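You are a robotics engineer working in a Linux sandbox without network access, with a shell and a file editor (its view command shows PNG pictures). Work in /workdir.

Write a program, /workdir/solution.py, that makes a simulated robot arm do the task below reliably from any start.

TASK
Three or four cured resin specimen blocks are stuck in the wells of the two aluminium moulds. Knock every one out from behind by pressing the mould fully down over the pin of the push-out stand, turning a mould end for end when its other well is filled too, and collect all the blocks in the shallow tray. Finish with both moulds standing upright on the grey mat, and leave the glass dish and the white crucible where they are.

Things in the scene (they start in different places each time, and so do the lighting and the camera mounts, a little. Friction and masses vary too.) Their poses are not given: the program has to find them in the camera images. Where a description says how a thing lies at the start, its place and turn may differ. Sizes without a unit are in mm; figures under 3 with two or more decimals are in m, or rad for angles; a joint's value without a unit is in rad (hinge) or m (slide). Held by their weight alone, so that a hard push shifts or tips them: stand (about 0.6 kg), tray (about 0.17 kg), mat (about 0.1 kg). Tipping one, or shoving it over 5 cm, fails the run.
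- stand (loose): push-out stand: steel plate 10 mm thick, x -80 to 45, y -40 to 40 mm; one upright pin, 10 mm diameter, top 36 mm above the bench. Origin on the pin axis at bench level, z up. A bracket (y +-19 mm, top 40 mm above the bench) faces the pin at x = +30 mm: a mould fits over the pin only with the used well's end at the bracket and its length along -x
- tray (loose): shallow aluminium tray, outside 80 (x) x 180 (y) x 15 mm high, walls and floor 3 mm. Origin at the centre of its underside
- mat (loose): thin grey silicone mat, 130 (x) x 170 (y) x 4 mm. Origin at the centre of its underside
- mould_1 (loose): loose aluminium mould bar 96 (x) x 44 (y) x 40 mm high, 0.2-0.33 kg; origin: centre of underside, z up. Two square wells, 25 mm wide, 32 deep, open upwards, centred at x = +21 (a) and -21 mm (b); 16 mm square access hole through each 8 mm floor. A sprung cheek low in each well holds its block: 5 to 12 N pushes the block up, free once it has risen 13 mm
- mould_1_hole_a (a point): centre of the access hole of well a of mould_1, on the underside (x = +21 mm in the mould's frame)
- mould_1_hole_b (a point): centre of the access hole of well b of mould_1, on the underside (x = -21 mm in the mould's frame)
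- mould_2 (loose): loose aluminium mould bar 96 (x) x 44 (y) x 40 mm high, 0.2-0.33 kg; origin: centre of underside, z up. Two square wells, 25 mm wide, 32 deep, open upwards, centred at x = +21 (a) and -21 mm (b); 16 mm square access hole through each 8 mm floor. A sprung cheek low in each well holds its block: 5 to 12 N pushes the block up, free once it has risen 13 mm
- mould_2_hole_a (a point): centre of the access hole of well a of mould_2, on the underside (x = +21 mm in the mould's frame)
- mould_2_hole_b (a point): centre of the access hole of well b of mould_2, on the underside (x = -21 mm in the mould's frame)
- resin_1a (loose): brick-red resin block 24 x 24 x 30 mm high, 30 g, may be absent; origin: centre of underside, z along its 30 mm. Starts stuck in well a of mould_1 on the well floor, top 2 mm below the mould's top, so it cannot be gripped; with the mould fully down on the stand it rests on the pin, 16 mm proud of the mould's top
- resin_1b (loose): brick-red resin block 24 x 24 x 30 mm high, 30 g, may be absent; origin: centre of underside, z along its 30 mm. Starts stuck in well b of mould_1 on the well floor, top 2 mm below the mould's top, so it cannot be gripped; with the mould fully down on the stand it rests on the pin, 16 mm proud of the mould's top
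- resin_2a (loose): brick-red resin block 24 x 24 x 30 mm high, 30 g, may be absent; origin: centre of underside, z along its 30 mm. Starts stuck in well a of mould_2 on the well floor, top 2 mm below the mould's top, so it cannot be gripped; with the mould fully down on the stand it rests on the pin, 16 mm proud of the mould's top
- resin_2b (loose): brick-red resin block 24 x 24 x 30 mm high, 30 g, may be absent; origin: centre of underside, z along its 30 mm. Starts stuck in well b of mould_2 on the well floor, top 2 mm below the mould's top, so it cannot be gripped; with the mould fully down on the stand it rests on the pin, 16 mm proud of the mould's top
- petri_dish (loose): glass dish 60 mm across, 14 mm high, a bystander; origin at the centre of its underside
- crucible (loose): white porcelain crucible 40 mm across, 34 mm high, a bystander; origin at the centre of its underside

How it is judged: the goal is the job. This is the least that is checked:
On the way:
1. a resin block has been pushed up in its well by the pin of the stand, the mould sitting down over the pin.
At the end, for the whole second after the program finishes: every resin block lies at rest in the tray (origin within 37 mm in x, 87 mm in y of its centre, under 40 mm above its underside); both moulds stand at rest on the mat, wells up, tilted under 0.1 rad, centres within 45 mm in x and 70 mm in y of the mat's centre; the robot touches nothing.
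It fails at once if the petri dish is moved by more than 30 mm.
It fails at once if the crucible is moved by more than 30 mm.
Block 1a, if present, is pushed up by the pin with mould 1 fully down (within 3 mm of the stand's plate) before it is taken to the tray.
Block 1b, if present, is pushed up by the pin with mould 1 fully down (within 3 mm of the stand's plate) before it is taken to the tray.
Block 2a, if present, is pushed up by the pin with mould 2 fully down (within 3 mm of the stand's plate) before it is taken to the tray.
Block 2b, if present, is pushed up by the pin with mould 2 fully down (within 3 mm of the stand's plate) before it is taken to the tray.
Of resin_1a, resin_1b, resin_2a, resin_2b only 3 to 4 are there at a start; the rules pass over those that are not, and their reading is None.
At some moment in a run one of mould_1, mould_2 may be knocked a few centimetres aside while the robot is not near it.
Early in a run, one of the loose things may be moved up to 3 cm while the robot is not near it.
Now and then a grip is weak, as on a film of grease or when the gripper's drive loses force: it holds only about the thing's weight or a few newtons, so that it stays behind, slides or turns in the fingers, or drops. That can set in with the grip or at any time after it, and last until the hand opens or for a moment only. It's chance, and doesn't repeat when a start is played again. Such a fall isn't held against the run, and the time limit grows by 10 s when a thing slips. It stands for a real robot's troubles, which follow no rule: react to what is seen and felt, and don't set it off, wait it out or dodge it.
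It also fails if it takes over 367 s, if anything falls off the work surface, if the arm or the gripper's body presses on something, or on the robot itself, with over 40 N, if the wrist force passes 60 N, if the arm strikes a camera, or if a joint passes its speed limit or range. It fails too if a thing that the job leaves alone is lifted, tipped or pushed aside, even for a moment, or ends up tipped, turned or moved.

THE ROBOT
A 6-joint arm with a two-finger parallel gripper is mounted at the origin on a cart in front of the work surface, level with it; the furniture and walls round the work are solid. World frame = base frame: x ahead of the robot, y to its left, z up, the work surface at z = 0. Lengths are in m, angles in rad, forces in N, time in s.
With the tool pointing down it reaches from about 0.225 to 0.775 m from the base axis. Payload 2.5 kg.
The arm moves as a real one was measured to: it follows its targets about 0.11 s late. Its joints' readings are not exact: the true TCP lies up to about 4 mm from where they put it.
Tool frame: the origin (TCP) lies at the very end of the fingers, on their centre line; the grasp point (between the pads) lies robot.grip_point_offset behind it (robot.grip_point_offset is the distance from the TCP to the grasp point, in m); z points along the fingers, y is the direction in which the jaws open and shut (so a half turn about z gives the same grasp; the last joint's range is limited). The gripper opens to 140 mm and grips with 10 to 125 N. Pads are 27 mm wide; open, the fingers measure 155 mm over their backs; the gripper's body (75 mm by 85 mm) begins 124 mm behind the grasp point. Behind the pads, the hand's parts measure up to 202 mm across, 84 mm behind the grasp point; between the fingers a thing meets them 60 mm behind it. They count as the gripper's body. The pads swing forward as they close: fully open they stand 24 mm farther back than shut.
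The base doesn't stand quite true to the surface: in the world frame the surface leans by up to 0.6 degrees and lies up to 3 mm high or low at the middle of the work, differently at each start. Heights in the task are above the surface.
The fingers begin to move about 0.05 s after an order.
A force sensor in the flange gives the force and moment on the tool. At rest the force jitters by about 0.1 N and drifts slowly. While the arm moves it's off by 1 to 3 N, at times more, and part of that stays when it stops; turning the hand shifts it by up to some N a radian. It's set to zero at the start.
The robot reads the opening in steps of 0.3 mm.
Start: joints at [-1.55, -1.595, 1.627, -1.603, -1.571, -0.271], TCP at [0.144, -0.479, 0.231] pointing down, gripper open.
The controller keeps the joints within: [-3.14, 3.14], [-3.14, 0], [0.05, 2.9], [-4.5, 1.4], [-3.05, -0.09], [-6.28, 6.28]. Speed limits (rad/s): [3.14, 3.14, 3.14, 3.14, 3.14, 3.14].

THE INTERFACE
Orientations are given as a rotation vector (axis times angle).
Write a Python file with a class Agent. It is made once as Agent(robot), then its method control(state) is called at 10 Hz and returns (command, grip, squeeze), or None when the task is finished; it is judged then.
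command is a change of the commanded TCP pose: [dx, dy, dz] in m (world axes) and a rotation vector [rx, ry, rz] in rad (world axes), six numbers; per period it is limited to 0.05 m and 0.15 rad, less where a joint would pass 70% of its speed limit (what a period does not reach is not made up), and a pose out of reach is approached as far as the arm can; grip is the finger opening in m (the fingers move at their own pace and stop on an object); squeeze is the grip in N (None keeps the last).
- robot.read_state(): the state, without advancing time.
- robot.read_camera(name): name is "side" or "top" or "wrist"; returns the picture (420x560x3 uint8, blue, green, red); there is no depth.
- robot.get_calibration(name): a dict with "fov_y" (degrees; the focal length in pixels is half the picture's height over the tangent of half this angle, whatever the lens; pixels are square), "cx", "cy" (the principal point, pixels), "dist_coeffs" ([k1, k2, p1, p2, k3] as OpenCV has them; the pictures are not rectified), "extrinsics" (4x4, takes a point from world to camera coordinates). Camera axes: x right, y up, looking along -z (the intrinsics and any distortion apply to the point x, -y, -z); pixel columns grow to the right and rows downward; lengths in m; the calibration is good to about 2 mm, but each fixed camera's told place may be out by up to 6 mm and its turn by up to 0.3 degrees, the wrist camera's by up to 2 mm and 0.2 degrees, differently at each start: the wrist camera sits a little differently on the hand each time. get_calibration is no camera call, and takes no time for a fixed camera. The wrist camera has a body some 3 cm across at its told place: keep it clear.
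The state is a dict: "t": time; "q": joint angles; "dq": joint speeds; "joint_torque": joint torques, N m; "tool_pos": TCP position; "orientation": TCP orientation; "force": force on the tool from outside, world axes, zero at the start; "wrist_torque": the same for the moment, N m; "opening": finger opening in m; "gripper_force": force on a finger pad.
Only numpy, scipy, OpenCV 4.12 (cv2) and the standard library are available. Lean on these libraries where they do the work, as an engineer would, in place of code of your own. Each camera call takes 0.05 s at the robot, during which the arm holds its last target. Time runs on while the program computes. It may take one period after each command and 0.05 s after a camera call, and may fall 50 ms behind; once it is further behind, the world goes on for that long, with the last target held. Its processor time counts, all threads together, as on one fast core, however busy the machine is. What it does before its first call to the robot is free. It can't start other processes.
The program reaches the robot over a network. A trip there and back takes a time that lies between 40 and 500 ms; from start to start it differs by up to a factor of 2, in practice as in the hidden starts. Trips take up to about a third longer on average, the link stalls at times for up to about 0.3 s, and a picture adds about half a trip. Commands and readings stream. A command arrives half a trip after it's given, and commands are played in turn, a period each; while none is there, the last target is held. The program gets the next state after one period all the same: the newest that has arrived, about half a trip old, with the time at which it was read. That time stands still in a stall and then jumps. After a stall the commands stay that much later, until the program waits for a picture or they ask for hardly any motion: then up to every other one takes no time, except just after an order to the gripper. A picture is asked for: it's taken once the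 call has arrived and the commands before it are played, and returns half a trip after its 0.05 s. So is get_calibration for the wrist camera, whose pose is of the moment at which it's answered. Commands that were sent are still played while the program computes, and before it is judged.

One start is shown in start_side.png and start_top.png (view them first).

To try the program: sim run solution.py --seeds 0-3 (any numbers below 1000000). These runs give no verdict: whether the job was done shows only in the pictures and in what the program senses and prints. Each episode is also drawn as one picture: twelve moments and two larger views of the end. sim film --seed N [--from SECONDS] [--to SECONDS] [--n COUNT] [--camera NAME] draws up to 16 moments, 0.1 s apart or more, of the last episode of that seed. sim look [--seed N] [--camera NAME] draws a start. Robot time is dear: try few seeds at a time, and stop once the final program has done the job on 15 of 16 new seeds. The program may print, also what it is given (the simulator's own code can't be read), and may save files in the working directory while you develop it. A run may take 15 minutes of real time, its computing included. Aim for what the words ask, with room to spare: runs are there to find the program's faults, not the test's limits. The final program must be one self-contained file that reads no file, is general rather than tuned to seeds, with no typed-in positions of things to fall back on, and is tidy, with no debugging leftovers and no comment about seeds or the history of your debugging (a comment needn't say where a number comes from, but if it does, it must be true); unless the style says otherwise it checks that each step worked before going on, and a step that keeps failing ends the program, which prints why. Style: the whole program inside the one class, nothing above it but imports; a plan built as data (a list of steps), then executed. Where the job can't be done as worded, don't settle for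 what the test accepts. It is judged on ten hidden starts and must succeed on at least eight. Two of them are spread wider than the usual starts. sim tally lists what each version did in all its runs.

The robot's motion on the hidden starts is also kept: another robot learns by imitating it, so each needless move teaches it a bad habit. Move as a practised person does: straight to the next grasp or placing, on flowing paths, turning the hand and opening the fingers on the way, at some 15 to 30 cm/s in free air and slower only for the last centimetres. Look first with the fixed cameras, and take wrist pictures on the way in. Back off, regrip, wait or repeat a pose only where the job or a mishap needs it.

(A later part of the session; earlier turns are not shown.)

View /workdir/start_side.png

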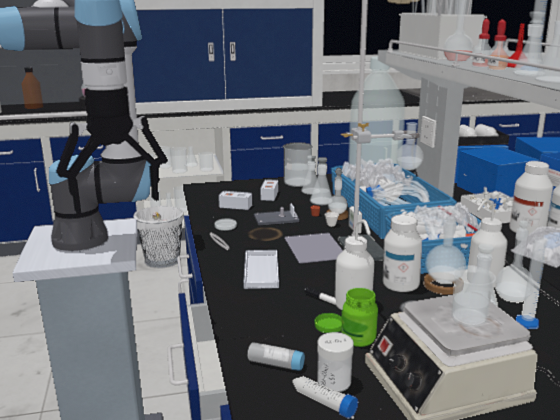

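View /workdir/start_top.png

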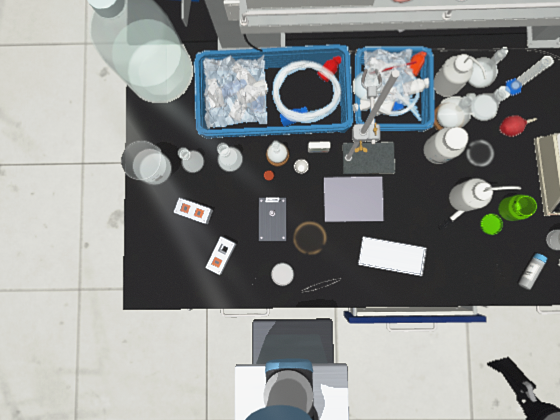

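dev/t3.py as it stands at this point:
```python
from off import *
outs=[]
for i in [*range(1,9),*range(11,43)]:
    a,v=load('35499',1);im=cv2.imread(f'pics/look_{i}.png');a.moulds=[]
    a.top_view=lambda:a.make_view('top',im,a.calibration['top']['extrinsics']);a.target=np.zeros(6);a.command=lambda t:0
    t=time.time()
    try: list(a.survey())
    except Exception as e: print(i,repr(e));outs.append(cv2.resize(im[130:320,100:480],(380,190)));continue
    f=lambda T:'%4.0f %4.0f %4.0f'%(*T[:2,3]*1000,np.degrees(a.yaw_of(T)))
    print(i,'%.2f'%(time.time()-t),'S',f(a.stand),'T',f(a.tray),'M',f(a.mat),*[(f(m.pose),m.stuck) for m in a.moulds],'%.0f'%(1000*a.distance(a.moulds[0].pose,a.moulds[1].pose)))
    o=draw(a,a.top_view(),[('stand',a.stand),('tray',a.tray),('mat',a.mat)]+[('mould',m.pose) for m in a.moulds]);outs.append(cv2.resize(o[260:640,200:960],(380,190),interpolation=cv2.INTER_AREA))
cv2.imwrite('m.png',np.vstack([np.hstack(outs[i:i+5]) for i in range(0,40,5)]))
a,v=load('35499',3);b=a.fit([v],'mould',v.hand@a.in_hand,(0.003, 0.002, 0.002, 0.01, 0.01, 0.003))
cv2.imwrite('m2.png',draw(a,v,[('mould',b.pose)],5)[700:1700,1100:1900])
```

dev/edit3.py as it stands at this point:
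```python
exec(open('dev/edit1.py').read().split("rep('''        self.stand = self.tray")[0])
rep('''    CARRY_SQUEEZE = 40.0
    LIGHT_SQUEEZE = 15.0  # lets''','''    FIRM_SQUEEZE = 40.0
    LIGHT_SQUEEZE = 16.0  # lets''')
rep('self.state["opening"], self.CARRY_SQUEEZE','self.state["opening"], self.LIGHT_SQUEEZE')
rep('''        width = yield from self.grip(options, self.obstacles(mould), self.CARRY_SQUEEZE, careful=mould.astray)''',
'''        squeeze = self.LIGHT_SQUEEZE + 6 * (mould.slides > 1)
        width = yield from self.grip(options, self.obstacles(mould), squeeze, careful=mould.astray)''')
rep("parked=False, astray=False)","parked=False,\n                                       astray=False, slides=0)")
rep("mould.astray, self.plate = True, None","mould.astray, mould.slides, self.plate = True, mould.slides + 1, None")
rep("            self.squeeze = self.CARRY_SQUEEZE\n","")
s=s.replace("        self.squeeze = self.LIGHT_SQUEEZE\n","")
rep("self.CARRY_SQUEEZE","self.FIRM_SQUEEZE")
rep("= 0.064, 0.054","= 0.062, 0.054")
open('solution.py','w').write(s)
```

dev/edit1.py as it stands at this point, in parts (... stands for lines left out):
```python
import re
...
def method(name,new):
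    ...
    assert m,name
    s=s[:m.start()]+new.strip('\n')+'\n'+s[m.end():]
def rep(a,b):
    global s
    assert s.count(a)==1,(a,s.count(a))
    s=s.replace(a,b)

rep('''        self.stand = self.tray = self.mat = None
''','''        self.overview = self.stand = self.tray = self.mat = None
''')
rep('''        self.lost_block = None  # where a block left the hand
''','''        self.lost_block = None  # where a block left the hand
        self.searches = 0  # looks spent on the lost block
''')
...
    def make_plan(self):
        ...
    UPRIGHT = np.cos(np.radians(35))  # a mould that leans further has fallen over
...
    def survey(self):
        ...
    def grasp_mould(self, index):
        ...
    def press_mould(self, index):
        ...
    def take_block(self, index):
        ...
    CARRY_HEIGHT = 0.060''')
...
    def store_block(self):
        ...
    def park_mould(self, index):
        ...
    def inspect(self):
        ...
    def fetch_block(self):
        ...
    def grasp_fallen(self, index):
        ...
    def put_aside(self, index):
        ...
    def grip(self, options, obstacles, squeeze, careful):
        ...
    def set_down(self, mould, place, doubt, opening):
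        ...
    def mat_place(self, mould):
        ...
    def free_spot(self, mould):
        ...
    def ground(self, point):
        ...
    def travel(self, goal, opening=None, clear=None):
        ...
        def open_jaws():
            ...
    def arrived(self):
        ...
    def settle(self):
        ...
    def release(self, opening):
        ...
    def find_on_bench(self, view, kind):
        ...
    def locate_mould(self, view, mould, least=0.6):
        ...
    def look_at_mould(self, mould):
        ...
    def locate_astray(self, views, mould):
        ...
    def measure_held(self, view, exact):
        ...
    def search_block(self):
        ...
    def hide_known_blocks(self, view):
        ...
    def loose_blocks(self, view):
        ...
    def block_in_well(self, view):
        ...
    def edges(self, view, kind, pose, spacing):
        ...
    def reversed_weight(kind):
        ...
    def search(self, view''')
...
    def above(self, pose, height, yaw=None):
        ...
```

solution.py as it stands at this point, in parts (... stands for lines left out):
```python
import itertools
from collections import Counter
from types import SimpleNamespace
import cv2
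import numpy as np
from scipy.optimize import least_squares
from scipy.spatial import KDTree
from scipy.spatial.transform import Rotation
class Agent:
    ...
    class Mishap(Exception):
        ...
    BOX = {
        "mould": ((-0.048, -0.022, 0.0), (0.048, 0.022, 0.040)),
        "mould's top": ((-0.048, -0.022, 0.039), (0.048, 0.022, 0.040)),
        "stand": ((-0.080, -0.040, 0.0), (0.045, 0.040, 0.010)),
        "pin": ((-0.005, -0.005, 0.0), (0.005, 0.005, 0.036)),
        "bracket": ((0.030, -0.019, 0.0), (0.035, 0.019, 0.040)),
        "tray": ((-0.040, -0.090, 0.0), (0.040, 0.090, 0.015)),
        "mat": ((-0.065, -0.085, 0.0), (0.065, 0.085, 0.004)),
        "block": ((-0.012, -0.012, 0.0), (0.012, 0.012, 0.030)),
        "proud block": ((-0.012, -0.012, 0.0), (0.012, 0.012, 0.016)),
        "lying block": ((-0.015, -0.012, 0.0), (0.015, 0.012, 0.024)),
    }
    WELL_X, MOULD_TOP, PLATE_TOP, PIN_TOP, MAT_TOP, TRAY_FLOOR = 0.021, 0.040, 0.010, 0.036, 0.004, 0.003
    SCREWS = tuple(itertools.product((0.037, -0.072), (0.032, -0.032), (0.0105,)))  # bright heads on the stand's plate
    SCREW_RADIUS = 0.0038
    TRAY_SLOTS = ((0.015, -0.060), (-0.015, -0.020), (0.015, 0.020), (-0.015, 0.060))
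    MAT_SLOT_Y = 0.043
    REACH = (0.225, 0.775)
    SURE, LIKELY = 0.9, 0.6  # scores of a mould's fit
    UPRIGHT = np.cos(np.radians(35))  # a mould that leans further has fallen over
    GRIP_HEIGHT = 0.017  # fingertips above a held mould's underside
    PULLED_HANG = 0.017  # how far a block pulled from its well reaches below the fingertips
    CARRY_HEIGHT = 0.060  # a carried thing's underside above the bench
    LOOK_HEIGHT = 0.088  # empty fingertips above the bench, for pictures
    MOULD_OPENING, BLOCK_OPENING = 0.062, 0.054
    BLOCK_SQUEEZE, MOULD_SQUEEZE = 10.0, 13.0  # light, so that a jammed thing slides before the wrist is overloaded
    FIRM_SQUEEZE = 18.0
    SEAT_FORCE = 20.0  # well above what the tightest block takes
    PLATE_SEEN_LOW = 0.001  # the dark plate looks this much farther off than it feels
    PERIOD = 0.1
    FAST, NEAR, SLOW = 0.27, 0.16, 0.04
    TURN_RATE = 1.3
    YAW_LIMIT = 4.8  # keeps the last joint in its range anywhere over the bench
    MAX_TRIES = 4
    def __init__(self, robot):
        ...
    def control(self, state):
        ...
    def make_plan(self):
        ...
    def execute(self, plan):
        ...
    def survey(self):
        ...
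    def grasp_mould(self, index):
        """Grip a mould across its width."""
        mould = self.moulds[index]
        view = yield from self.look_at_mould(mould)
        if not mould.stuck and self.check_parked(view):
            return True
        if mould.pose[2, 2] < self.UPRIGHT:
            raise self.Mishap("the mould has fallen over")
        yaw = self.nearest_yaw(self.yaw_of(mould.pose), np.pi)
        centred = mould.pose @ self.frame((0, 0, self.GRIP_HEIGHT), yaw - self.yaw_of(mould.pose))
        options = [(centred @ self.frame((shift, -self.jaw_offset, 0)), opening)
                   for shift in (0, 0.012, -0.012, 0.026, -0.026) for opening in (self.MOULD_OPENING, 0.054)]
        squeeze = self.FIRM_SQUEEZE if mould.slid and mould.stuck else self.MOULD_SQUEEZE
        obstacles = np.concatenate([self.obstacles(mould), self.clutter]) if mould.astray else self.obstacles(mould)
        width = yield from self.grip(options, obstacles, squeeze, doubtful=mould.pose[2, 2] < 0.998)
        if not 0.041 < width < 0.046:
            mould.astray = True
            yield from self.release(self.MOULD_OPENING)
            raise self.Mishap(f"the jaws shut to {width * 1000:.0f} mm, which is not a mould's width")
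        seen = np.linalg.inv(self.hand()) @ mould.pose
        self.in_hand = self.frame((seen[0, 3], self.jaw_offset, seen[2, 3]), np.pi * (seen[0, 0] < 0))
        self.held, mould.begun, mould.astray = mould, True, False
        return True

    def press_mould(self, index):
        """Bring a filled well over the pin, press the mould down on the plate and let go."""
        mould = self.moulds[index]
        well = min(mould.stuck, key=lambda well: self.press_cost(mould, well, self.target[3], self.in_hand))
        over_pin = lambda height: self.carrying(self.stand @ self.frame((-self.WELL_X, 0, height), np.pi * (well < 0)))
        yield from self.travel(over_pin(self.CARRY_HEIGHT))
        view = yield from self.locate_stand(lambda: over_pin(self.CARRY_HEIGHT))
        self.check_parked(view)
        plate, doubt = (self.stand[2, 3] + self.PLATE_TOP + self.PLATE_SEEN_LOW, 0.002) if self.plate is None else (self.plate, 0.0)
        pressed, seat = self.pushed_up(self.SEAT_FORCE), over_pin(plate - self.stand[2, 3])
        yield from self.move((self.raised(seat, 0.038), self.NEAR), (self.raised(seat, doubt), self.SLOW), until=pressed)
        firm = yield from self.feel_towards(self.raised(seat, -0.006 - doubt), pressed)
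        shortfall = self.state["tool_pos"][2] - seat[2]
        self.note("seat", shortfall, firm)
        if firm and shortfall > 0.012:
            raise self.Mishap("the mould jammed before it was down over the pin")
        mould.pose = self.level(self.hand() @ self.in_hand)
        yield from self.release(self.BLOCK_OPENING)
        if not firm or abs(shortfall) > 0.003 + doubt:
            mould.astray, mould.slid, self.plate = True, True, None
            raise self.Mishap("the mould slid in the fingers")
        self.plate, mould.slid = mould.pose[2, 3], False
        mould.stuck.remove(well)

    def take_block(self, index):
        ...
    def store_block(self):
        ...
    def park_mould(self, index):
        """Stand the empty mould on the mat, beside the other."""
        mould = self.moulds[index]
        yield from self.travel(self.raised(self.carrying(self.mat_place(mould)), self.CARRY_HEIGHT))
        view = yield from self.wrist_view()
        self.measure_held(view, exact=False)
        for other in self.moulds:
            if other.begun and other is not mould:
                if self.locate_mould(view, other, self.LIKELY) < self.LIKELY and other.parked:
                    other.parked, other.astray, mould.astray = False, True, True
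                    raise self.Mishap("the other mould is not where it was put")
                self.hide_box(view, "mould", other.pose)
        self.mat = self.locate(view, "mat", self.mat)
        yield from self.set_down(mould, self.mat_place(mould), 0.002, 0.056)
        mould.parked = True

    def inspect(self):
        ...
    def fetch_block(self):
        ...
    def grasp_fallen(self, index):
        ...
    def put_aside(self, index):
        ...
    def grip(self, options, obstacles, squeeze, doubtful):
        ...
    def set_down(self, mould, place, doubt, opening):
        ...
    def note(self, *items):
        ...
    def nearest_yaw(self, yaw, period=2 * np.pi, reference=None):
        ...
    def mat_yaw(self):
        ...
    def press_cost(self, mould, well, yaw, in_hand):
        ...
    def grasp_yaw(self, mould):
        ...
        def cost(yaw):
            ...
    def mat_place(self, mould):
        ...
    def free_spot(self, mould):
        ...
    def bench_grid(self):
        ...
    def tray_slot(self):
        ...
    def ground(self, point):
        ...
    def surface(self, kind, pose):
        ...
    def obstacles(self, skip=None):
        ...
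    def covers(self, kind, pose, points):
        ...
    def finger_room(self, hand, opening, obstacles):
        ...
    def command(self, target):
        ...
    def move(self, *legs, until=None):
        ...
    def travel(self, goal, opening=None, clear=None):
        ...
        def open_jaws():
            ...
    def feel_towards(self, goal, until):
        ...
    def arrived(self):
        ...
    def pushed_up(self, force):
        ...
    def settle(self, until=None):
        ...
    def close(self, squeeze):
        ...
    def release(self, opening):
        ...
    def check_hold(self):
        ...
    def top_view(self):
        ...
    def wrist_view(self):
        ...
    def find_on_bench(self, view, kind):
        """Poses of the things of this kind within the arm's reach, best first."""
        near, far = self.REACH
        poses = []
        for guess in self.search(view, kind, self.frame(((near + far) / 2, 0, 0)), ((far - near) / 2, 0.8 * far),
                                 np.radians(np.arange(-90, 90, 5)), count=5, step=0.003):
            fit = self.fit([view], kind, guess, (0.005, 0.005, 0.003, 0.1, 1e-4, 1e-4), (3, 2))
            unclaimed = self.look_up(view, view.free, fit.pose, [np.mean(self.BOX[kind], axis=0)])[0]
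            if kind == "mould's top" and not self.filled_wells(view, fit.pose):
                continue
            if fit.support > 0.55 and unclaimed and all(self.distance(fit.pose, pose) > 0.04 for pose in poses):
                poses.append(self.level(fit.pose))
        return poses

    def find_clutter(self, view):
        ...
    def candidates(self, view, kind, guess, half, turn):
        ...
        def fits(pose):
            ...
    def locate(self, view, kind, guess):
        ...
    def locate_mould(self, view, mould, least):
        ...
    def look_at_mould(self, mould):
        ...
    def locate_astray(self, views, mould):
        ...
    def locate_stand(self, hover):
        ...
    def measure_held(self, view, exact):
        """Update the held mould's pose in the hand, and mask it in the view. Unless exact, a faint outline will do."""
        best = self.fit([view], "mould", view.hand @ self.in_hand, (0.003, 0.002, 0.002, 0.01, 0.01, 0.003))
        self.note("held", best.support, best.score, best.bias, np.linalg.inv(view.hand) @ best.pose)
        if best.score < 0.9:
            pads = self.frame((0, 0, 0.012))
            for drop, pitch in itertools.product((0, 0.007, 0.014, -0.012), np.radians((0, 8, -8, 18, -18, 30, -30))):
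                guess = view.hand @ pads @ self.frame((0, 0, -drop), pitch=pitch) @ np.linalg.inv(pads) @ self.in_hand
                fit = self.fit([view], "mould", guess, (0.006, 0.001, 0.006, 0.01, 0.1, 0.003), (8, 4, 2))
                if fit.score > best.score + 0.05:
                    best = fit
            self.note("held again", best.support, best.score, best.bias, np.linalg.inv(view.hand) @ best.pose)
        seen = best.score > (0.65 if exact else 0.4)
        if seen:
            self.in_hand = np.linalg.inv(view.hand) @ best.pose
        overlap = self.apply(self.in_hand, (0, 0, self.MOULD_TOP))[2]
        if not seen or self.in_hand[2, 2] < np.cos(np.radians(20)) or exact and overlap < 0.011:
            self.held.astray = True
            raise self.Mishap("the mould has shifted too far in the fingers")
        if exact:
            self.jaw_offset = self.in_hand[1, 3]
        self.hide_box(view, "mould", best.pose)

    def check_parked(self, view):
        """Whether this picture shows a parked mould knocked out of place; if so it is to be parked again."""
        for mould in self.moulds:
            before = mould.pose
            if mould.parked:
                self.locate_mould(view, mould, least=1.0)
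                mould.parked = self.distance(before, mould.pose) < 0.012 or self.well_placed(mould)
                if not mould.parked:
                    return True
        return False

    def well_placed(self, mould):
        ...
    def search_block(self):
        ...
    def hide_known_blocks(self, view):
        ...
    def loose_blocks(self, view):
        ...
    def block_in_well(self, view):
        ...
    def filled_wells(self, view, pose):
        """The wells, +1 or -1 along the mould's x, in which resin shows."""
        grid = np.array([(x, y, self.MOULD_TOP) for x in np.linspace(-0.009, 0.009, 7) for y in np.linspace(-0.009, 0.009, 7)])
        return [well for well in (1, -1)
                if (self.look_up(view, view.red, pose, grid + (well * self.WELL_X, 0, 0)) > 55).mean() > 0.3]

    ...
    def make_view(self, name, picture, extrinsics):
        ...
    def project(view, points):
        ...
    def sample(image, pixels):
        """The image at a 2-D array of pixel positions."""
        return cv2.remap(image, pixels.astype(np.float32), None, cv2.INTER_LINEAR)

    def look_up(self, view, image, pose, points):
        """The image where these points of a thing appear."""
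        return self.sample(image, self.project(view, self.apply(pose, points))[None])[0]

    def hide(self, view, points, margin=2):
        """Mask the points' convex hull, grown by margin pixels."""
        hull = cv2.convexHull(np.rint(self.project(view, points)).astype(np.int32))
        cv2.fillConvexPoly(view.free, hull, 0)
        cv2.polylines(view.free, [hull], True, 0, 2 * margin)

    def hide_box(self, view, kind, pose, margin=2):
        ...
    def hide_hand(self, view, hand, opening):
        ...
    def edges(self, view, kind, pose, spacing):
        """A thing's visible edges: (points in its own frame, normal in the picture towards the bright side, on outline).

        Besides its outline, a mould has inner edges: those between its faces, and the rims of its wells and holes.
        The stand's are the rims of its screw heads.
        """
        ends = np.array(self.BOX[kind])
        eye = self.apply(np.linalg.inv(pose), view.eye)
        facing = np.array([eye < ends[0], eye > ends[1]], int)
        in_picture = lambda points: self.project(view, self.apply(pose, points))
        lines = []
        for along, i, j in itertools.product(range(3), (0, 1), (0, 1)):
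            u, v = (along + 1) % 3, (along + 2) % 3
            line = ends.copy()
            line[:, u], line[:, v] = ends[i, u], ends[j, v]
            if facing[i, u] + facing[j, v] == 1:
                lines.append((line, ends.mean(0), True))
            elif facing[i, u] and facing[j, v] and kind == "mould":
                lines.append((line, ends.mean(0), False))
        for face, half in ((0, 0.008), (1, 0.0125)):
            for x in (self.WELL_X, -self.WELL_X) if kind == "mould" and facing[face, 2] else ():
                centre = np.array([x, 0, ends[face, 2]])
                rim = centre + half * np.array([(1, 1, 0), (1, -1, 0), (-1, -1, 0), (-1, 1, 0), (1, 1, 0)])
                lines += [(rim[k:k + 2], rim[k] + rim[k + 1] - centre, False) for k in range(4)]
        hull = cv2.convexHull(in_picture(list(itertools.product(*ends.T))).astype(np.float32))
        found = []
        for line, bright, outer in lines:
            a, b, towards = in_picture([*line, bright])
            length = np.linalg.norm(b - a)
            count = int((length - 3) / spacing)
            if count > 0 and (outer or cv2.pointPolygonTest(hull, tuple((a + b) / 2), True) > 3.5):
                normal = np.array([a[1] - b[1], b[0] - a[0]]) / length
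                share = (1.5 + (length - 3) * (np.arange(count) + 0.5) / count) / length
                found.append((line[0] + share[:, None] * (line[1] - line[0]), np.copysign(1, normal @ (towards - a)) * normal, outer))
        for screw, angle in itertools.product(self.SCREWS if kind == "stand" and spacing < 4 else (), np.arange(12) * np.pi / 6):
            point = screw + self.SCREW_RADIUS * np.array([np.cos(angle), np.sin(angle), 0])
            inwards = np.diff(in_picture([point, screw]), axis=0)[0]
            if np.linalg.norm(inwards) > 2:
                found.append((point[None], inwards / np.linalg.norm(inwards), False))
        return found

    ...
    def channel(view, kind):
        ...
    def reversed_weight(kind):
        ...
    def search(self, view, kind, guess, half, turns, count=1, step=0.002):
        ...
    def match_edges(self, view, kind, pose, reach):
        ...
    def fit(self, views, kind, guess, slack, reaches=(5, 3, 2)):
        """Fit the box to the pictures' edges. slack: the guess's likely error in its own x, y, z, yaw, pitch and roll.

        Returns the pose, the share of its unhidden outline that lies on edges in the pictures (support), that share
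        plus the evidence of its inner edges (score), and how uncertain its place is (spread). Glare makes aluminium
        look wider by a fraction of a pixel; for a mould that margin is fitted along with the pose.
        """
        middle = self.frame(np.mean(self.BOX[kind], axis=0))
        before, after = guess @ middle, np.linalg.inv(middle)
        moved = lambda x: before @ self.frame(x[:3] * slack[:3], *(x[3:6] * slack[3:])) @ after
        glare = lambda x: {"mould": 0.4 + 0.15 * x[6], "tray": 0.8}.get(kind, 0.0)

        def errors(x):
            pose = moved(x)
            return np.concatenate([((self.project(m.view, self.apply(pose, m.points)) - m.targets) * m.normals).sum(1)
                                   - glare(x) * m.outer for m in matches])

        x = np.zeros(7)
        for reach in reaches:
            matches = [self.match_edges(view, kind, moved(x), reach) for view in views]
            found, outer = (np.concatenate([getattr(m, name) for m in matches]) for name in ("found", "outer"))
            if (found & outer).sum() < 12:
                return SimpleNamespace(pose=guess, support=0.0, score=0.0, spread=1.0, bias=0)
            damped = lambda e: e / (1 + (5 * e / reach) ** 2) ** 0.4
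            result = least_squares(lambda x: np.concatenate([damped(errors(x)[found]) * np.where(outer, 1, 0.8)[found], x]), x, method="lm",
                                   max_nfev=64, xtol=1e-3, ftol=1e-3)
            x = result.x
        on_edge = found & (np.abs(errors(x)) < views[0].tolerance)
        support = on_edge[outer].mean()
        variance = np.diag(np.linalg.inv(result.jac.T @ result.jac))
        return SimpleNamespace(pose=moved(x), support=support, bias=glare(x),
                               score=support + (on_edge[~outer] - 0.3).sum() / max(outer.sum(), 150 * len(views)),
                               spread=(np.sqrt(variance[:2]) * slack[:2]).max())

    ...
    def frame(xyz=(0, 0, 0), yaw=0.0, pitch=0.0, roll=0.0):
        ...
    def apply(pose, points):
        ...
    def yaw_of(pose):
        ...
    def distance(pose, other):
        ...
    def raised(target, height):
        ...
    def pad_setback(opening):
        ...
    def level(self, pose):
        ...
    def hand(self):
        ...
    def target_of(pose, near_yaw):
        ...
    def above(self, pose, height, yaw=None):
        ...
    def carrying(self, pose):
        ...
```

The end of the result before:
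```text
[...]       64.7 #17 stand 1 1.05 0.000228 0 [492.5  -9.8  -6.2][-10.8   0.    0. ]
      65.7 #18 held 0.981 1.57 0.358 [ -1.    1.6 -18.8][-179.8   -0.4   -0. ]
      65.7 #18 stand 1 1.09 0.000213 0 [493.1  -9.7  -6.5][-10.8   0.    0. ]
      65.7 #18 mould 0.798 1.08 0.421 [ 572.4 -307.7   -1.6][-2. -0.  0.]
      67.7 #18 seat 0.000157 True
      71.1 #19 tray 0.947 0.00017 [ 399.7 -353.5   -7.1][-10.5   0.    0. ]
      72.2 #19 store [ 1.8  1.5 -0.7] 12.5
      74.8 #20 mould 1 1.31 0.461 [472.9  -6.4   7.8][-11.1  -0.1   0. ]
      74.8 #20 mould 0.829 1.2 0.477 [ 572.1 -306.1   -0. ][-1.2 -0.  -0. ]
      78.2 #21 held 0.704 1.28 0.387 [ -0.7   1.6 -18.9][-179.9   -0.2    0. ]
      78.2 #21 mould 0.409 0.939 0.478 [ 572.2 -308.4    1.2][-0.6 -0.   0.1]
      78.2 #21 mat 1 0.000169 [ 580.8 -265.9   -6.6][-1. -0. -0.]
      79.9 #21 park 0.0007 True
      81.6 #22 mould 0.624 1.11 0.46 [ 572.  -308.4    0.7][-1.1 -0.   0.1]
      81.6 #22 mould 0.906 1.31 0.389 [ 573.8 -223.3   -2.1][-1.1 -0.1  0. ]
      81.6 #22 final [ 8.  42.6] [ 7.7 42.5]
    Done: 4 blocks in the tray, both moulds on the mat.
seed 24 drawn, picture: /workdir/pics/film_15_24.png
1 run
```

```bash
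cd /workdir; cat > dev/edit9.py <<'E'
exec(open('dev/edit1.py').read().split("rep('''        self.stand = self.tray")[0])
rep('''        self.hide_box(view, "mould", best.pose)
''','''        self.held.stuck = self.filled_wells(view, best.pose)
        self.hide_box(view, "mould", best.pose)
''')
rep('''        self.check_parked(view)
        plate,''','''        if well not in mould.stuck:
            return True
        self.check_parked(view)
        plate,''')
rep('''        self.measure_held(view, exact=False)
''','''        self.measure_held(view, exact=False)
        if mould.stuck:
            return True
''')
rep('''            if mould.parked:
                self.locate_mould''','''            if mould.parked and self.shows(view, "mould", mould.pose):
                self.locate_mould''')
rep('''            unclaimed = self.look_up(view, view.free, fit.pose, [np.mean(self.BOX[kind], axis=0)])[0]
            if kind == "mould's top" and not self.filled_wells(view, fit.pose):
                continue
            if fit.support > 0.55 and unclaimed and all(''','''            if not self.shows(view, kind, fit.pose) or kind == "mould's top" and not self.filled_wells(view, fit.pose):
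                continue
            if fit.support > 0.55 and all(''')
rep('''    def hide(self''','''    def shows(self, view, kind, pose):
        """Whether a thing's middle is in the picture and not masked."""
        return self.look_up(view, view.free, pose, [np.mean(self.BOX[kind], axis=0)])[0] > 0

    def hide(self''')
rep("> 55).mean() > 0.3]","> 65).mean() > 0.3]")
rep("count = int((length - 3) / spacing)","count = min(int((length - 3) / spacing), 200)")
open('dev/noted.py','w').write(s)
s=re.sub(r'    def note\(self, \*items\):\n        pass\n\n','',s)
s=re.sub(r'(?m)^ *(if \w+: )?self\.note\(.*\n','',s)
rep(", bias=0)",")");rep(" bias=glare(x),","")
open('solution.py','w').write(s)
E
python3 dev/edit9.py; python3 dev/t3.py | grep -o "\[[-0-9, ]*\]" | paste - - | sort | uniq -c; cat -n solution.py | sed -n 1,520p
```

```bash
cd /workdir; sleep 45; cat -n solution.py | sed -n '521,$p'
```

```text
     12 [-1]	[1, -1]
      7 [1, -1]	[-1]
     12 [1, -1]	[1, -1]
      5 [1, -1]	[1]
      4 [1]	[1, -1]
     1	import itertools
     2	from collections import Counter
     3	from types import SimpleNamespace
     4	
     5	import cv2
     6	import numpy as np
     7	from scipy.optimize import least_squares
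     8	from scipy.spatial import KDTree
     9	from scipy.spatial.transform import Rotation
    10	
    11	
    12	class Agent:
    13	    """Knocks the resin blocks out of two moulds on the push-out stand.
    14	
    15	    The top camera finds the things and the wrist camera measures each on the way in, both by fitting the outline of
    16	    its known box to the picture's edges. The job is a list of steps. A step that finds something amiss raises Mishap,
    17	    and the list is built afresh from what is then known.
    18	
    19	    Poses are 4x4 matrices. The hand frame lies at the TCP with z up along the fingers, y along the jaws' travel and x
    20	    towards the wrist camera. A target for the hand is the vector (x, y, z, yaw, pitch, roll). Units: m, rad, N, s.
    21	    """
    22	
    23	    class Mishap(Exception):
    24	        """A step did not work; the message says why."""
    25	
    26	    # Opposite corners of each thing's box, in its own frame.
    27	    BOX = {
    28	        "mould": ((-0.048, -0.022, 0.0), (0.048, 0.022, 0.040)),
    29	        "mould's top": ((-0.048, -0.022, 0.039), (0.048, 0.022, 0.040)),
    30	        "stand": ((-0.080, -0.040, 0.0), (0.045, 0.040, 0.010)),
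    31	        "pin": ((-0.005, -0.005, 0.0), (0.005, 0.005, 0.036)),
    32	        "bracket": ((0.030, -0.019, 0.0), (0.035, 0.019, 0.040)),
    33	        "tray": ((-0.040, -0.090, 0.0), (0.040, 0.090, 0.015)),
    34	        "mat": ((-0.065, -0.085, 0.0), (0.065, 0.085, 0.004)),
    35	        "block": ((-0.012, -0.012, 0.0), (0.012, 0.012, 0.030)),
    36	        "proud block": ((-0.012, -0.012, 0.0), (0.012, 0.012, 0.016)),
    37	        "lying block": ((-0.015, -0.012, 0.0), (0.015, 0.012, 0.024)),
    38	    }
    39	    WELL_X, MOULD_TOP, PLATE_TOP, PIN_TOP, MAT_TOP, TRAY_FLOOR = 0.021, 0.040, 0.010, 0.036, 0.004, 0.003
    40	    SCREWS = tuple(itertools.product((0.037, -0.072), (0.032, -0.032), (0.0105,)))  # bright heads on the stand's plate
    41	    SCREW_RADIUS = 0.0038
    42	    TRAY_SLOTS = ((0.015, -0.060), (-0.015, -0.020), (0.015, 0.020), (-0.015, 0.060))
    43	    MAT_SLOT_Y = 0.043
    44	    REACH = (0.225, 0.775)
    45	    SURE, LIKELY = 0.9, 0.6  # scores of a mould's fit
    46	    UPRIGHT = np.cos(np.radians(35))  # a mould that leans further has fallen over
    47	
    48	    GRIP_HEIGHT = 0.017  # fingertips above a held mould's underside
    49	    PULLED_HANG = 0.017  # how far a block pulled from its well reaches below the fingertips
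    50	    CARRY_HEIGHT = 0.060  # a carried thing's underside above the bench
    51	    LOOK_HEIGHT = 0.088  # empty fingertips above the bench, for pictures
    52	    MOULD_OPENING, BLOCK_OPENING = 0.062, 0.054
    53	    BLOCK_SQUEEZE, MOULD_SQUEEZE = 10.0, 13.0  # light, so that a jammed thing slides before the wrist is overloaded
    54	    FIRM_SQUEEZE = 18.0
    55	    SEAT_FORCE = 20.0  # well above what the tightest block takes
    56	
    57	    PLATE_SEEN_LOW = 0.001  # the dark plate looks this much farther off than it feels
    58	
    59	    PERIOD = 0.1
    60	    FAST, NEAR, SLOW = 0.27, 0.16, 0.04
    61	    TURN_RATE = 1.3
    62	    YAW_LIMIT = 4.8  # keeps the last joint in its range anywhere over the bench
    63	    MAX_TRIES = 4
    64	
    65	    def __init__(self, robot):
    66	        self.robot = robot
    67	        self.state = robot.read_state()
    68	        hand = self.hand()
    69	        self.target = self.target_of(hand, 0.0)
    70	        self.start_yaw = self.target[3]
    71	        self.last_move = np.zeros(6)
    72	        self.opening, self.squeeze = self.state["opening"], self.MOULD_SQUEEZE
    73	        self.calibration = {name: robot.get_calibration(name) for name in ("top", "wrist")}
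    74	        self.hand_to_camera = self.calibration["wrist"]["extrinsics"] @ hand
    75	        self.jaw_offset = 0.0  # where the wrist camera sees the jaws' middle, along the hand's y
    76	        self.stand = self.tray = self.mat = None
    77	        self.clutter = self.red_clutter = None  # points of everything else that shows on the bench
    78	        self.plate = None  # the height at which a mould was last felt to sit on the stand
    79	        self.moulds = []
    80	        self.held = None  # the mould in the hand
    81	        self.in_hand = None  # its pose in the hand frame
    82	        self.block_hang = None  # how far the block in the hand reaches below the fingertips
    83	        self.last_felt = None  # the hand's pose when the pads last felt what they held
    84	        self.lost_block = None  # where a block left the hand
    85	        self.stored = []  # (x, y, half width) of each block in the tray's frame
    86	        self.program = self.execute([("survey",)])
    87	
    88	    def control(self, state):
    89	        self.state = state
    90	        return next(self.program, None)
    91	
    92	    # ---------------------------------------------------------------- the plan
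    93	
    94	    def make_plan(self):
    95	        """The steps that remain, each as (method, arguments...)."""
    96	        if not self.moulds:
    97	            return [("survey",)]
    98	        plan = []
    99	        if self.lost_block is not None:
   100	            plan += [("fetch_block",), ("store_block",)]
   101	        elif self.block_hang is not None:
   102	            plan += [("store_block",)]
   103	        for index, mould in sorted(enumerate(self.moulds), key=lambda item: (item[1] is not self.held, not item[1].begun)):
   104	            grasp, press, park = ("grasp_mould", index), ("press_mould", index), ("park_mould", index)
   105	            steps = [grasp, press, ("take_block", index), ("store_block",)] * len(mould.stuck)
   106	            if not mould.parked:
   107	                steps += [grasp, park]
   108	            if mould is self.held:
   109	                steps = [("put_aside", index)] + steps if mould.astray else steps[1:]
   110	            elif mould.pose[2, 2] < self.UPRIGHT:
   111	                steps = [("grasp_fallen", index), ("put_aside", index)] + steps
   112	            plan += steps
   113	        return plan + [("inspect",)]
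   114	
   115	    def execute(self, plan):
   116	        """Run the steps. One that returns True has changed what is left to do."""
   117	        failures = Counter()
   118	        while plan:
   119	            step = plan.pop(0)
   120	            try:
   121	                replan = yield from getattr(self, step[0])(*step[1:])
   122	            except self.Mishap as mishap:
   123	                key = (step, len(self.stored))
   124	                failures[key] += 1
   125	                print(f"{self.state['t']:.1f} s, {step[0]}: {mishap}")
   126	                if failures[key] > self.MAX_TRIES:
   127	                    print(f"Stopped: {step[0]} failed {failures[key]} times, last because {mishap}.")
   128	                    return
   129	                replan = True
   130	            if replan:
   131	                plan = self.make_plan()
   132	        print(f"Done: {len(self.stored)} blocks in the tray, both moulds on the mat.")
   133	
   134	    # ---------------------------------------------------------------- the steps
   135	
   136	    def survey(self):
   137	        """Find everything in the top camera's picture."""
   138	        yield self.command(self.target)
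   139	        view = self.top_view()
   140	        found = {}
   141	        for kind, count in (("tray", 1), ("mat", 1), ("stand", 1), ("mould's top", 2)):
   142	            found[kind] = self.find_on_bench(view, kind)[:count]
   143	            if len(found[kind]) < count:
   144	                raise self.Mishap(f"the top camera does not show the {kind}")
   145	            for pose in found[kind]:
   146	                self.hide_box(view, kind, pose, margin=1)
   147	        (self.tray,), (self.mat,), (stand,) = found["tray"], found["mat"], found["stand"]
   148	        shiny = [(x, y, 0.012) for x in (0.036, 0.040) for y in (-0.012, 0.0, 0.012)] + [(0, 0, self.PIN_TOP)]
   149	        self.stand = max((stand, stand @ self.frame((-0.035, 0, 0), np.pi)),
   150	                         key=lambda pose: self.look_up(view, view.grey, pose, shiny).mean())
   151	        # astray: the mould has slipped or been shifted, and may lie any way up.
   152	        self.moulds = [SimpleNamespace(pose=pose, stuck=self.filled_wells(view, pose), begun=False, parked=False,
   153	                                       astray=False, slid=False)
   154	                       for pose in sorted(found["mould's top"], key=lambda pose: self.distance(pose, self.stand))]
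   155	        self.clutter, self.red_clutter = self.find_clutter(view)
   156	        return True
   157	
   158	    def grasp_mould(self, index):
   159	        """Grip a mould across its width."""
   160	        mould = self.moulds[index]
   161	        view = yield from self.look_at_mould(mould)
   162	        if not mould.stuck and self.check_parked(view):
   163	            return True
   164	        if mould.pose[2, 2] < self.UPRIGHT:
   165	            raise self.Mishap("the mould has fallen over")
   166	        yaw = self.nearest_yaw(self.yaw_of(mould.pose), np.pi)
   167	        centred = mould.pose @ self.frame((0, 0, self.GRIP_HEIGHT), yaw - self.yaw_of(mould.pose))
   168	        options = [(centred @ self.frame((shift, -self.jaw_offset, 0)), opening)
   169	                   for shift in (0, 0.012, -0.012, 0.026, -0.026) for opening in (self.MOULD_OPENING, 0.054)]
   170	        squeeze = self.FIRM_SQUEEZE if mould.slid and mould.stuck else self.MOULD_SQUEEZE
   171	        obstacles = np.concatenate([self.obstacles(mould), self.clutter]) if mould.astray else self.obstacles(mould)
   172	        width = yield from self.grip(options, obstacles, squeeze, doubtful=mould.pose[2, 2] < 0.998)
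   173	        if not 0.041 < width < 0.046:
   174	            mould.astray = True
   175	            yield from self.release(self.MOULD_OPENING)
   176	            raise self.Mishap(f"the jaws shut to {width * 1000:.0f} mm, which is not a mould's width")
   177	        seen = np.linalg.inv(self.hand()) @ mould.pose
   178	        self.in_hand = self.frame((seen[0, 3], self.jaw_offset, seen[2, 3]), np.pi * (seen[0, 0] < 0))
   179	        self.held, mould.begun, mould.astray = mould, True, False
   180	        return True
   181	
   182	    def press_mould(self, index):
   183	        """Bring a filled well over the pin, press the mould down on the plate and let go."""
   184	        mould = self.moulds[index]
   185	        well = min(mould.stuck, key=lambda well: self.press_cost(mould, well, self.target[3], self.in_hand))
   186	        over_pin = lambda height: self.carrying(self.stand @ self.frame((-self.WELL_X, 0, height), np.pi * (well < 0)))
   187	        yield from self.travel(over_pin(self.CARRY_HEIGHT))
   188	        view = yield from self.locate_stand(lambda: over_pin(self.CARRY_HEIGHT))
   189	        if well not in mould.stuck:
   190	            return True
   191	        self.check_parked(view)
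   192	        plate, doubt = (self.stand[2, 3] + self.PLATE_TOP + self.PLATE_SEEN_LOW, 0.002) if self.plate is None else (self.plate, 0.0)
   193	        pressed, seat = self.pushed_up(self.SEAT_FORCE), over_pin(plate - self.stand[2, 3])
   194	        yield from self.move((self.raised(seat, 0.038), self.NEAR), (self.raised(seat, doubt), self.SLOW), until=pressed)
   195	        firm = yield from self.feel_towards(self.raised(seat, -0.006 - doubt), pressed)
   196	        shortfall = self.state["tool_pos"][2] - seat[2]
   197	        if firm and shortfall > 0.012:
   198	            raise self.Mishap("the mould jammed before it was down over the pin")
   199	        mould.pose = self.level(self.hand() @ self.in_hand)
   200	        yield from self.release(self.BLOCK_OPENING)
   201	        if not firm or abs(shortfall) > 0.003 + doubt:
   202	            mould.astray, mould.slid, self.plate = True, True, None
   203	            raise self.Mishap("the mould slid in the fingers")
   204	        self.plate, mould.slid = mould.pose[2, 3], False
   205	        mould.stuck.remove(well)
   206	
   207	    def take_block(self, index):
   208	        """Slide the open fingers up the seated mould and grip the block that stands proud of it."""
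   209	        mould = self.moulds[index]
   210	        well = 1 if mould.pose[:2, 0] @ self.stand[:2, 0] > 0 else -1
   211	        grasp = self.above(mould.pose @ self.frame((well * self.WELL_X, 0, 0)), self.MOULD_TOP + 0.003)
   212	        yield from self.move((grasp, self.NEAR))
   213	        width = yield from self.close(self.BLOCK_SQUEEZE)
   214	        if not 0.020 < width < 0.028:
   215	            mould.stuck.append(well)
   216	            mould.astray = True
   217	            yield from self.release(self.MOULD_OPENING)
   218	            raise self.Mishap("no block stands proud of the mould")
   219	        self.block_hang = self.PULLED_HANG
   220	
   221	    def store_block(self):
   222	        """Set the block in the hand down in a free place in the tray."""
   223	        slot = self.tray_slot()
   224	        over_slot = lambda height: self.above(self.tray @ self.frame((*slot, 0)), height + self.block_hang)
   225	        yield from self.travel(over_slot(self.CARRY_HEIGHT), clear=self.stand[2, 3] + 0.072 + self.block_hang)
   226	        view = yield from self.wrist_view()
   227	        self.tray = self.locate(view, "tray", self.tray)
   228	        touched = self.pushed_up(6.0)
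   229	        yield from self.move((over_slot(0.045), self.NEAR), (over_slot(0.014), self.NEAR),
   230	                             (over_slot(self.TRAY_FLOOR + 0.001), self.SLOW), until=touched)
   231	        yield from self.settle(until=touched)
   232	        yield from self.release(self.state["opening"] + 0.012)
   233	        self.stored.append((*slot, 0.012))
   234	        return True
   235	
   236	    def park_mould(self, index):
   237	        """Stand the empty mould on the mat, beside the other."""
   238	        mould = self.moulds[index]
   239	        yield from self.travel(self.raised(self.carrying(self.mat_place(mould)), self.CARRY_HEIGHT))
   240	        view = yield from self.wrist_view()
   241	        self.measure_held(view, exact=False)
   242	        if mould.stuck:
   243	            return True
   244	        for other in self.moulds:
   245	            if other.begun and other is not mould:
   246	                if self.locate_mould(view, other, self.LIKELY) < self.LIKELY and other.parked:
   247	                    other.parked, other.astray, mould.astray = False, True, True
< truncated lines 253-299 >
...self.lost_block = block
   295	            yield from self.release(self.MOULD_OPENING)
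   296	            raise self.Mishap("the fingers missed the block")
   297	        self.lost_block, self.block_hang = None, sunk + self.state["tool_pos"][2] - block[2, 3]
   298	
   299	    def grasp_fallen(self, index):
   300	        """Grip a fallen mould by its ends, leaning towards its wells so that it can be rolled upright."""
   301	        mould = self.moulds[index]
   302	        along = self.frame(mould.pose[:3, 3], self.yaw_of(mould.pose), -np.arcsin(mould.pose[2, 0]))
   303	        along[:3, 3] = self.apply(mould.pose, (0, 0, self.MOULD_TOP / 2))
   304	        lean = -np.copysign(np.radians(33), mould.pose[:3, 2] @ along[:3, 1])
   305	        quarter = self.nearest_yaw(self.yaw_of(along) + np.pi / 2, np.pi) - self.yaw_of(along)
   306	        opening = 0.116
   307	        grasp = along @ self.frame(roll=lean) @ self.frame((0, 0, -0.003 - self.pad_setback(0.096)), quarter)
   308	        yield from self.travel(self.target_of(grasp @ self.frame((0, 0, 0.09)), self.target[3]), opening)
   309	        width = yield from self.grip([(grasp, opening)], self.obstacles(mould), self.FIRM_SQUEEZE, doubtful=True)
   310	        if not 0.09 < width < 0.10:
   311	            mould.pose = self.level(mould.pose)
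   312	            yield from self.release(opening)
   313	            raise self.Mishap(f"the jaws shut to {width * 1000:.0f} mm, which is not a mould's length")
   314	        self.held, self.in_hand = mould, np.linalg.inv(self.hand()) @ mould.pose
   315	
   316	    def put_aside(self, index):
   317	        """Stand a badly held mould on a free part of the bench, as near upright as the hand can turn it."""
   318	        mould = self.moulds[index]
   319	        spot = self.free_spot(mould)
   320	        roll = np.arctan2(self.in_hand[2, 1], self.in_hand[2, 2])
   321	        place = self.frame(spot, np.arctan2(spot[1], spot[0]), roll=roll - np.clip(roll, -0.8, 0.8))
   322	        place = min((place, self.frame(spot, np.pi) @ self.frame(-spot) @ place),
   323	                    key=lambda pose: abs(self.carrying(pose)[3] - self.target[3]))
   324	        place[2, 3] += spot[2] - self.surface("mould", place)[:, 2].min()
   325	        yield from self.travel(self.raised(self.carrying(place), 0.075), clear=self.target[2] + 0.06)
   326	        opening = self.state["opening"] + 0.02
   327	        yield from self.set_down(mould, place, 0.015, opening)
   328	        hand = self.frame(self.target[:3], *self.target[3:])
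   329	        yield from self.move((self.target_of(hand @ self.frame((0, 0, 0.07)), self.target[3]), self.NEAR))
   330	
   331	    # ---------------------------------------------------------------- gripping and setting down
   332	
   333	    def grip(self, options, obstacles, squeeze, doubtful):
   334	        """Come down to the first of these (hand pose, opening) that leaves the fingers room; returns the width gripped.
   335	
   336	        If the pose is doubtful or the room is tight, the last part is done by feel.
   337	        """
   338	        grasp, self.opening = max(options, key=lambda option: min(self.finger_room(*option, obstacles), 0.004))
   339	        backed_off = lambda distance: self.target_of(grasp @ self.frame((0, 0, distance)), self.target[3])
   340	        if doubtful or self.finger_room(grasp, self.opening, obstacles) < 0.003:
   341	            yield from self.move((backed_off(0.06), self.NEAR), (backed_off(0.026), self.NEAR))
   342	            yield from self.settle()
   343	            yield from self.feel_towards(backed_off(0), self.pushed_up(8.0))
   344	        else:
   345	            yield from self.move((backed_off(0.048), self.NEAR), (backed_off(0), self.NEAR))
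   346	        return (yield from self.close(squeeze))
   347	
   348	    def set_down(self, mould, place, doubt, opening):
   349	        """Lower the held mould until it is felt to stand, and let go. doubt: how far the height may be out."""
   350	        touched, goal = self.pushed_up(8.0), self.carrying(place)
   351	        yield from self.move((self.raised(goal, 0.048), self.NEAR), (self.raised(goal, doubt + 0.010), self.NEAR),
   352	                             (self.raised(goal, doubt), self.SLOW), until=touched)
   353	        firm = yield from self.feel_towards(self.raised(goal, -doubt - 0.005), touched)
   354	        mould.pose = self.level(place)
   355	        yield from self.release(opening)
   356	
   357	    # ---------------------------------------------------------------- choices
   358	
   359	    def nearest_yaw(self, yaw, period=2 * np.pi, reference=None):
   360	        """The yaw, give or take whole periods, that the hand turns to most easily."""
   361	        reference = self.target[3] if reference is None else reference
   362	        options = [option for option in yaw + period * np.arange(-8, 9) if abs(option) < self.YAW_LIMIT]
   363	        return min(options, key=lambda option: abs(option - reference) + 0.1 * abs(option - self.start_yaw))
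   364	
   365	    def mat_yaw(self):
   366	        """Along the mat's x with the camera on the robot's side, away from the tall things behind the mat."""
   367	        outwards = self.mat[:2, 0] @ self.mat[:2, 3] > 0
   368	        return self.yaw_of(self.mat) + np.pi * outwards
   369	
   370	    def press_cost(self, mould, well, yaw, in_hand):
   371	        """How much turning lies between this hand yaw and the mat, if this well is pressed first."""
   372	        press = self.nearest_yaw(self.yaw_of(self.stand) + np.pi * (well * in_hand[0, 0] < 0), reference=yaw)
   373	        last = press + np.pi * (len(mould.stuck) - 1)
   374	        return abs(press - yaw) + abs((last - self.mat_yaw() + np.pi) % (2 * np.pi) - np.pi)
   375	
   376	    def grasp_yaw(self, mould):
   377	        """The way round to grip a mould that saves most turning."""
   378	        def cost(yaw):
   379	            in_hand = self.frame(yaw=self.yaw_of(mould.pose) - yaw)
   380	            if not mould.stuck:
   381	                return abs(yaw - self.target[3]) + 3 * abs(self.nearest_yaw(self.mat_yaw(), reference=yaw) - yaw)
   382	            return 1.1 * abs(yaw - self.target[3]) + min(self.press_cost(mould, well, yaw, in_hand) for well in mould.stuck)
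   383	
   384	        along = self.yaw_of(mould.pose)
   385	        return min((self.nearest_yaw(along), self.nearest_yaw(along + np.pi)), key=cost)
   386	
   387	    def mat_place(self, mould):
   388	        """The pose for the held mould on the mat: the far half first, and with room for the fingers beside the other."""
   389	        others = [other.pose for other in self.moulds if other is not mould and other.begun]
   390	        side = -np.copysign(1, self.apply(np.linalg.inv(self.mat), (others + [self.stand])[0][:3, 3])[1])
   391	        turn = self.mat_yaw() - self.yaw_of(self.mat)
   392	        places = [self.mat @ self.frame((0.008 * np.cos(turn), side * y, self.MAT_TOP), turn + np.pi * (self.in_hand[0, 0] < 0))
   393	                  for y in np.arange(self.MAT_SLOT_Y, 0.085, 0.004)]
   394	        if not others:
   395	            return places[0]
   396	        points = self.surface("mould", others[0])
   397	        return max(places, key=lambda place: min(np.abs(self.apply(np.linalg.inv(place), points)[:, 1]).min(), 0.046))
   398	
   399	    def free_spot(self, mould):
   400	        """The place on the bench, well within reach, that is farthest from everything but this mould."""
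   401	        taken = np.concatenate([self.clutter, self.obstacles(mould), self.surface("mat", self.mat)])
   402	        grid = self.bench_grid()
   403	        spots = grid[(np.abs(np.linalg.norm(grid, axis=1) - np.mean(self.REACH)) < 0.07) & (np.abs(grid[:, 1]) < 0.7 * grid[:, 0])]
   404	        return spots[KDTree(taken[:, :2]).query(spots[:, :2])[0].argmax()] + (0, 0, self.stand[2, 3])
   405	
   406	    def bench_grid(self):
   407	        near, far = self.REACH
   408	        return np.stack(np.meshgrid(np.arange(near, far, 0.008), np.arange(-far, far, 0.008), [0.0]), -1).reshape(-1, 3)
   409	
   410	    def tray_slot(self):
   411	        """The first of the usual places in the tray that leaves the fingers room, else the roomiest place."""
   412	        places = [*self.TRAY_SLOTS, *itertools.product((0.018, -0.018), np.linspace(-0.063, 0.063, 15))]
   413	        gaps = lambda x, y: [max(abs(x - u) - 0.0135, abs(y - v) - 0.025) - half for u, v, half in self.stored]
   414	        return max(places, key=lambda place: min(gaps(*place) + [0.004]))
   415	
   416	    def ground(self, point):
   417	        """The height of whatever lies under a point."""
   418	        things = [("stand", self.stand, self.PLATE_TOP), ("mat", self.mat, self.MAT_TOP), ("tray", self.tray, self.TRAY_FLOOR)]
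   419	        things += [("mould", mould.pose, self.MOULD_TOP) for mould in self.moulds]
   420	        return max((pose[2, 3] + top for kind, pose, top in things if self.covers(kind, pose, point)), default=self.stand[2, 3])
   421	
   422	    def surface(self, kind, pose):
   423	        """Points spread through a thing's box."""
   424	        axes = [np.linspace(low, high, int((high - low) / 0.006) + 2) for low, high in zip(*self.BOX[kind])]
   425	        return self.apply(pose, np.stack(np.meshgrid(*axes), -1).reshape(-1, 3))
   426	
   427	    def obstacles(self, skip=None):
   428	        """Points of the things that the fingers could meet, leaving out one mould and whatever is inside it."""
   429	        things = [(kind, self.stand) for kind in ("stand", "pin", "bracket")] + [("tray", self.tray)]
   430	        things += [("mould", mould.pose) for mould in self.moulds if mould is not skip]
   431	        things += [("block", self.tray @ self.frame((x, y, self.TRAY_FLOOR))) for x, y, _ in self.stored]
   432	        points = np.concatenate([self.surface(*thing) for thing in things])
   433	        return points if skip is None else points[~self.covers("mould", skip.pose, points)]
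   434	
   435	    def covers(self, kind, pose, points):
   436	        """Whether points lie over or under a thing."""
   437	        (low, high), local = np.array(self.BOX[kind])[:, :2], self.apply(np.linalg.inv(pose), points)[..., :2]
   438	        return np.all((low < local) & (local < high), axis=-1)
   439	
   440	    def finger_room(self, hand, opening, obstacles):
   441	        """The least distance from the open fingers to the obstacle points; negative inside a finger."""
   442	        x, y, z = self.apply(np.linalg.inv(hand), obstacles).T
   443	        outside = np.abs(y) - (opening / 2 + 0.008 + 0.3 * np.maximum(z, 0))
   444	        return np.max([np.abs(x) - 0.0135, outside, -z], axis=0).min()
   445	
   446	    # ---------------------------------------------------------------- motion
   447	
   448	    def command(self, target):
   449	        """The command that takes the hand from the last target to this one."""
   450	        turn = Rotation.from_euler("ZYX", target[3:]) * Rotation.from_euler("ZYX", self.target[3:]).inv()
   451	        self.last_move = target - self.target
   452	        self.target = np.array(target)
   453	        return [*self.last_move[:3], *turn.as_rotvec()], self.opening, self.squeeze
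   454	
   455	    def move(self, *legs, until=None):
   456	        """Follow straight legs, each (target, speed), with the corners and ends smoothed."""
   457	        points, times = [self.target], [0.0]
   458	        for target, speed in legs:
   459	            change = target - points[-1]
   460	            swing = np.arctan2(target[1], target[0]) - np.arctan2(points[-1][1], points[-1][0])
   461	            turn = max(np.linalg.norm(change[3:]), 0.8 * abs(change[3] - swing), 2 * np.linalg.norm(change[4:]))
   462	            times.append(times[-1] + max(np.linalg.norm(change[:3]) / speed, turn / self.TURN_RATE, 0.01))
   463	            points.append(target)
   464	        lags = np.linspace(0, 0.4, 21)
   465	        window = np.hanning(21) / np.hanning(21).sum()
   466	        for tick in range(1, int(np.ceil((times[-1] + lags[-2]) / self.PERIOD)) + 1):
   467	            yield from self.check_hold()
   468	            if until and until():
   469	                return
   470	            yield self.command(np.array([window @ np.interp(tick * self.PERIOD - lags, times, axis) for axis in np.transpose(points)]))
   471	
   472	    def travel(self, goal, opening=None, clear=None):
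   473	        """Rise to the height clear (the goal's by default) and cross to the goal, turning and opening on the way."""
   474	        start, clear = self.target, goal[2] if clear is None else clear
   475	        legs = [(self.raised(start, clear - start[2]), self.NEAR)] if start[2] < clear - 0.003 else []
   476	
   477	        def open_jaws():
   478	            if opening and (self.opening == 0 or np.linalg.norm(self.target[:3] - start[:3]) > 0.04):
   479	                self.opening = opening
   480	
   481	        yield from self.move(*legs, (goal, self.FAST), until=open_jaws)
   482	        self.opening = opening or self.opening
   483	
   484	    def feel_towards(self, goal, until):
   485	        """Creep towards the goal until the test is met; returns whether it was.
   486	
   487	        The target never leads the measured position by more than 2 mm, which bounds the force however late the
   488	        readings are.
   489	        """
   490	        start = self.target.copy()
   491	        length = max(np.linalg.norm(goal[:3] - start[:3]), 1e-6)
   492	        direction = (goal - start) / length
   493	        sent = 0.0
   494	        for _ in range(300):
   495	            yield from self.check_hold()
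   496	            if until():
   497	                return True
   498	            reached = (self.state["tool_pos"] - start[:3]) @ direction[:3]
   499	            if reached > length - 0.0006:
   500	                break
   501	            sent = np.clip(reached + 0.0022, sent, min(sent + 0.0012, length))
   502	            yield self.command(start + sent * direction)
   503	        return False
   504	
   505	    def arrived(self):
   506	        return np.linalg.norm(self.state["tool_pos"] - self.target[:3]) < 0.003
   507	
   508	    def pushed_up(self, force):
   509	        """A test of whether the hand is pushed up by this much more than it is now."""
   510	        unloaded = self.state["force"][2]
   511	        return lambda: self.state["force"][2] - unloaded > force
   512	
   513	    def settle(self, until=None):
   514	        """Wait for the readings to show that the hand has arrived."""
   515	        for _ in range(15):
   516	            yield from self.check_hold()
   517	            if self.arrived() or until and until():
   518	                return
   519	            yield self.command(self.target)
   520
```

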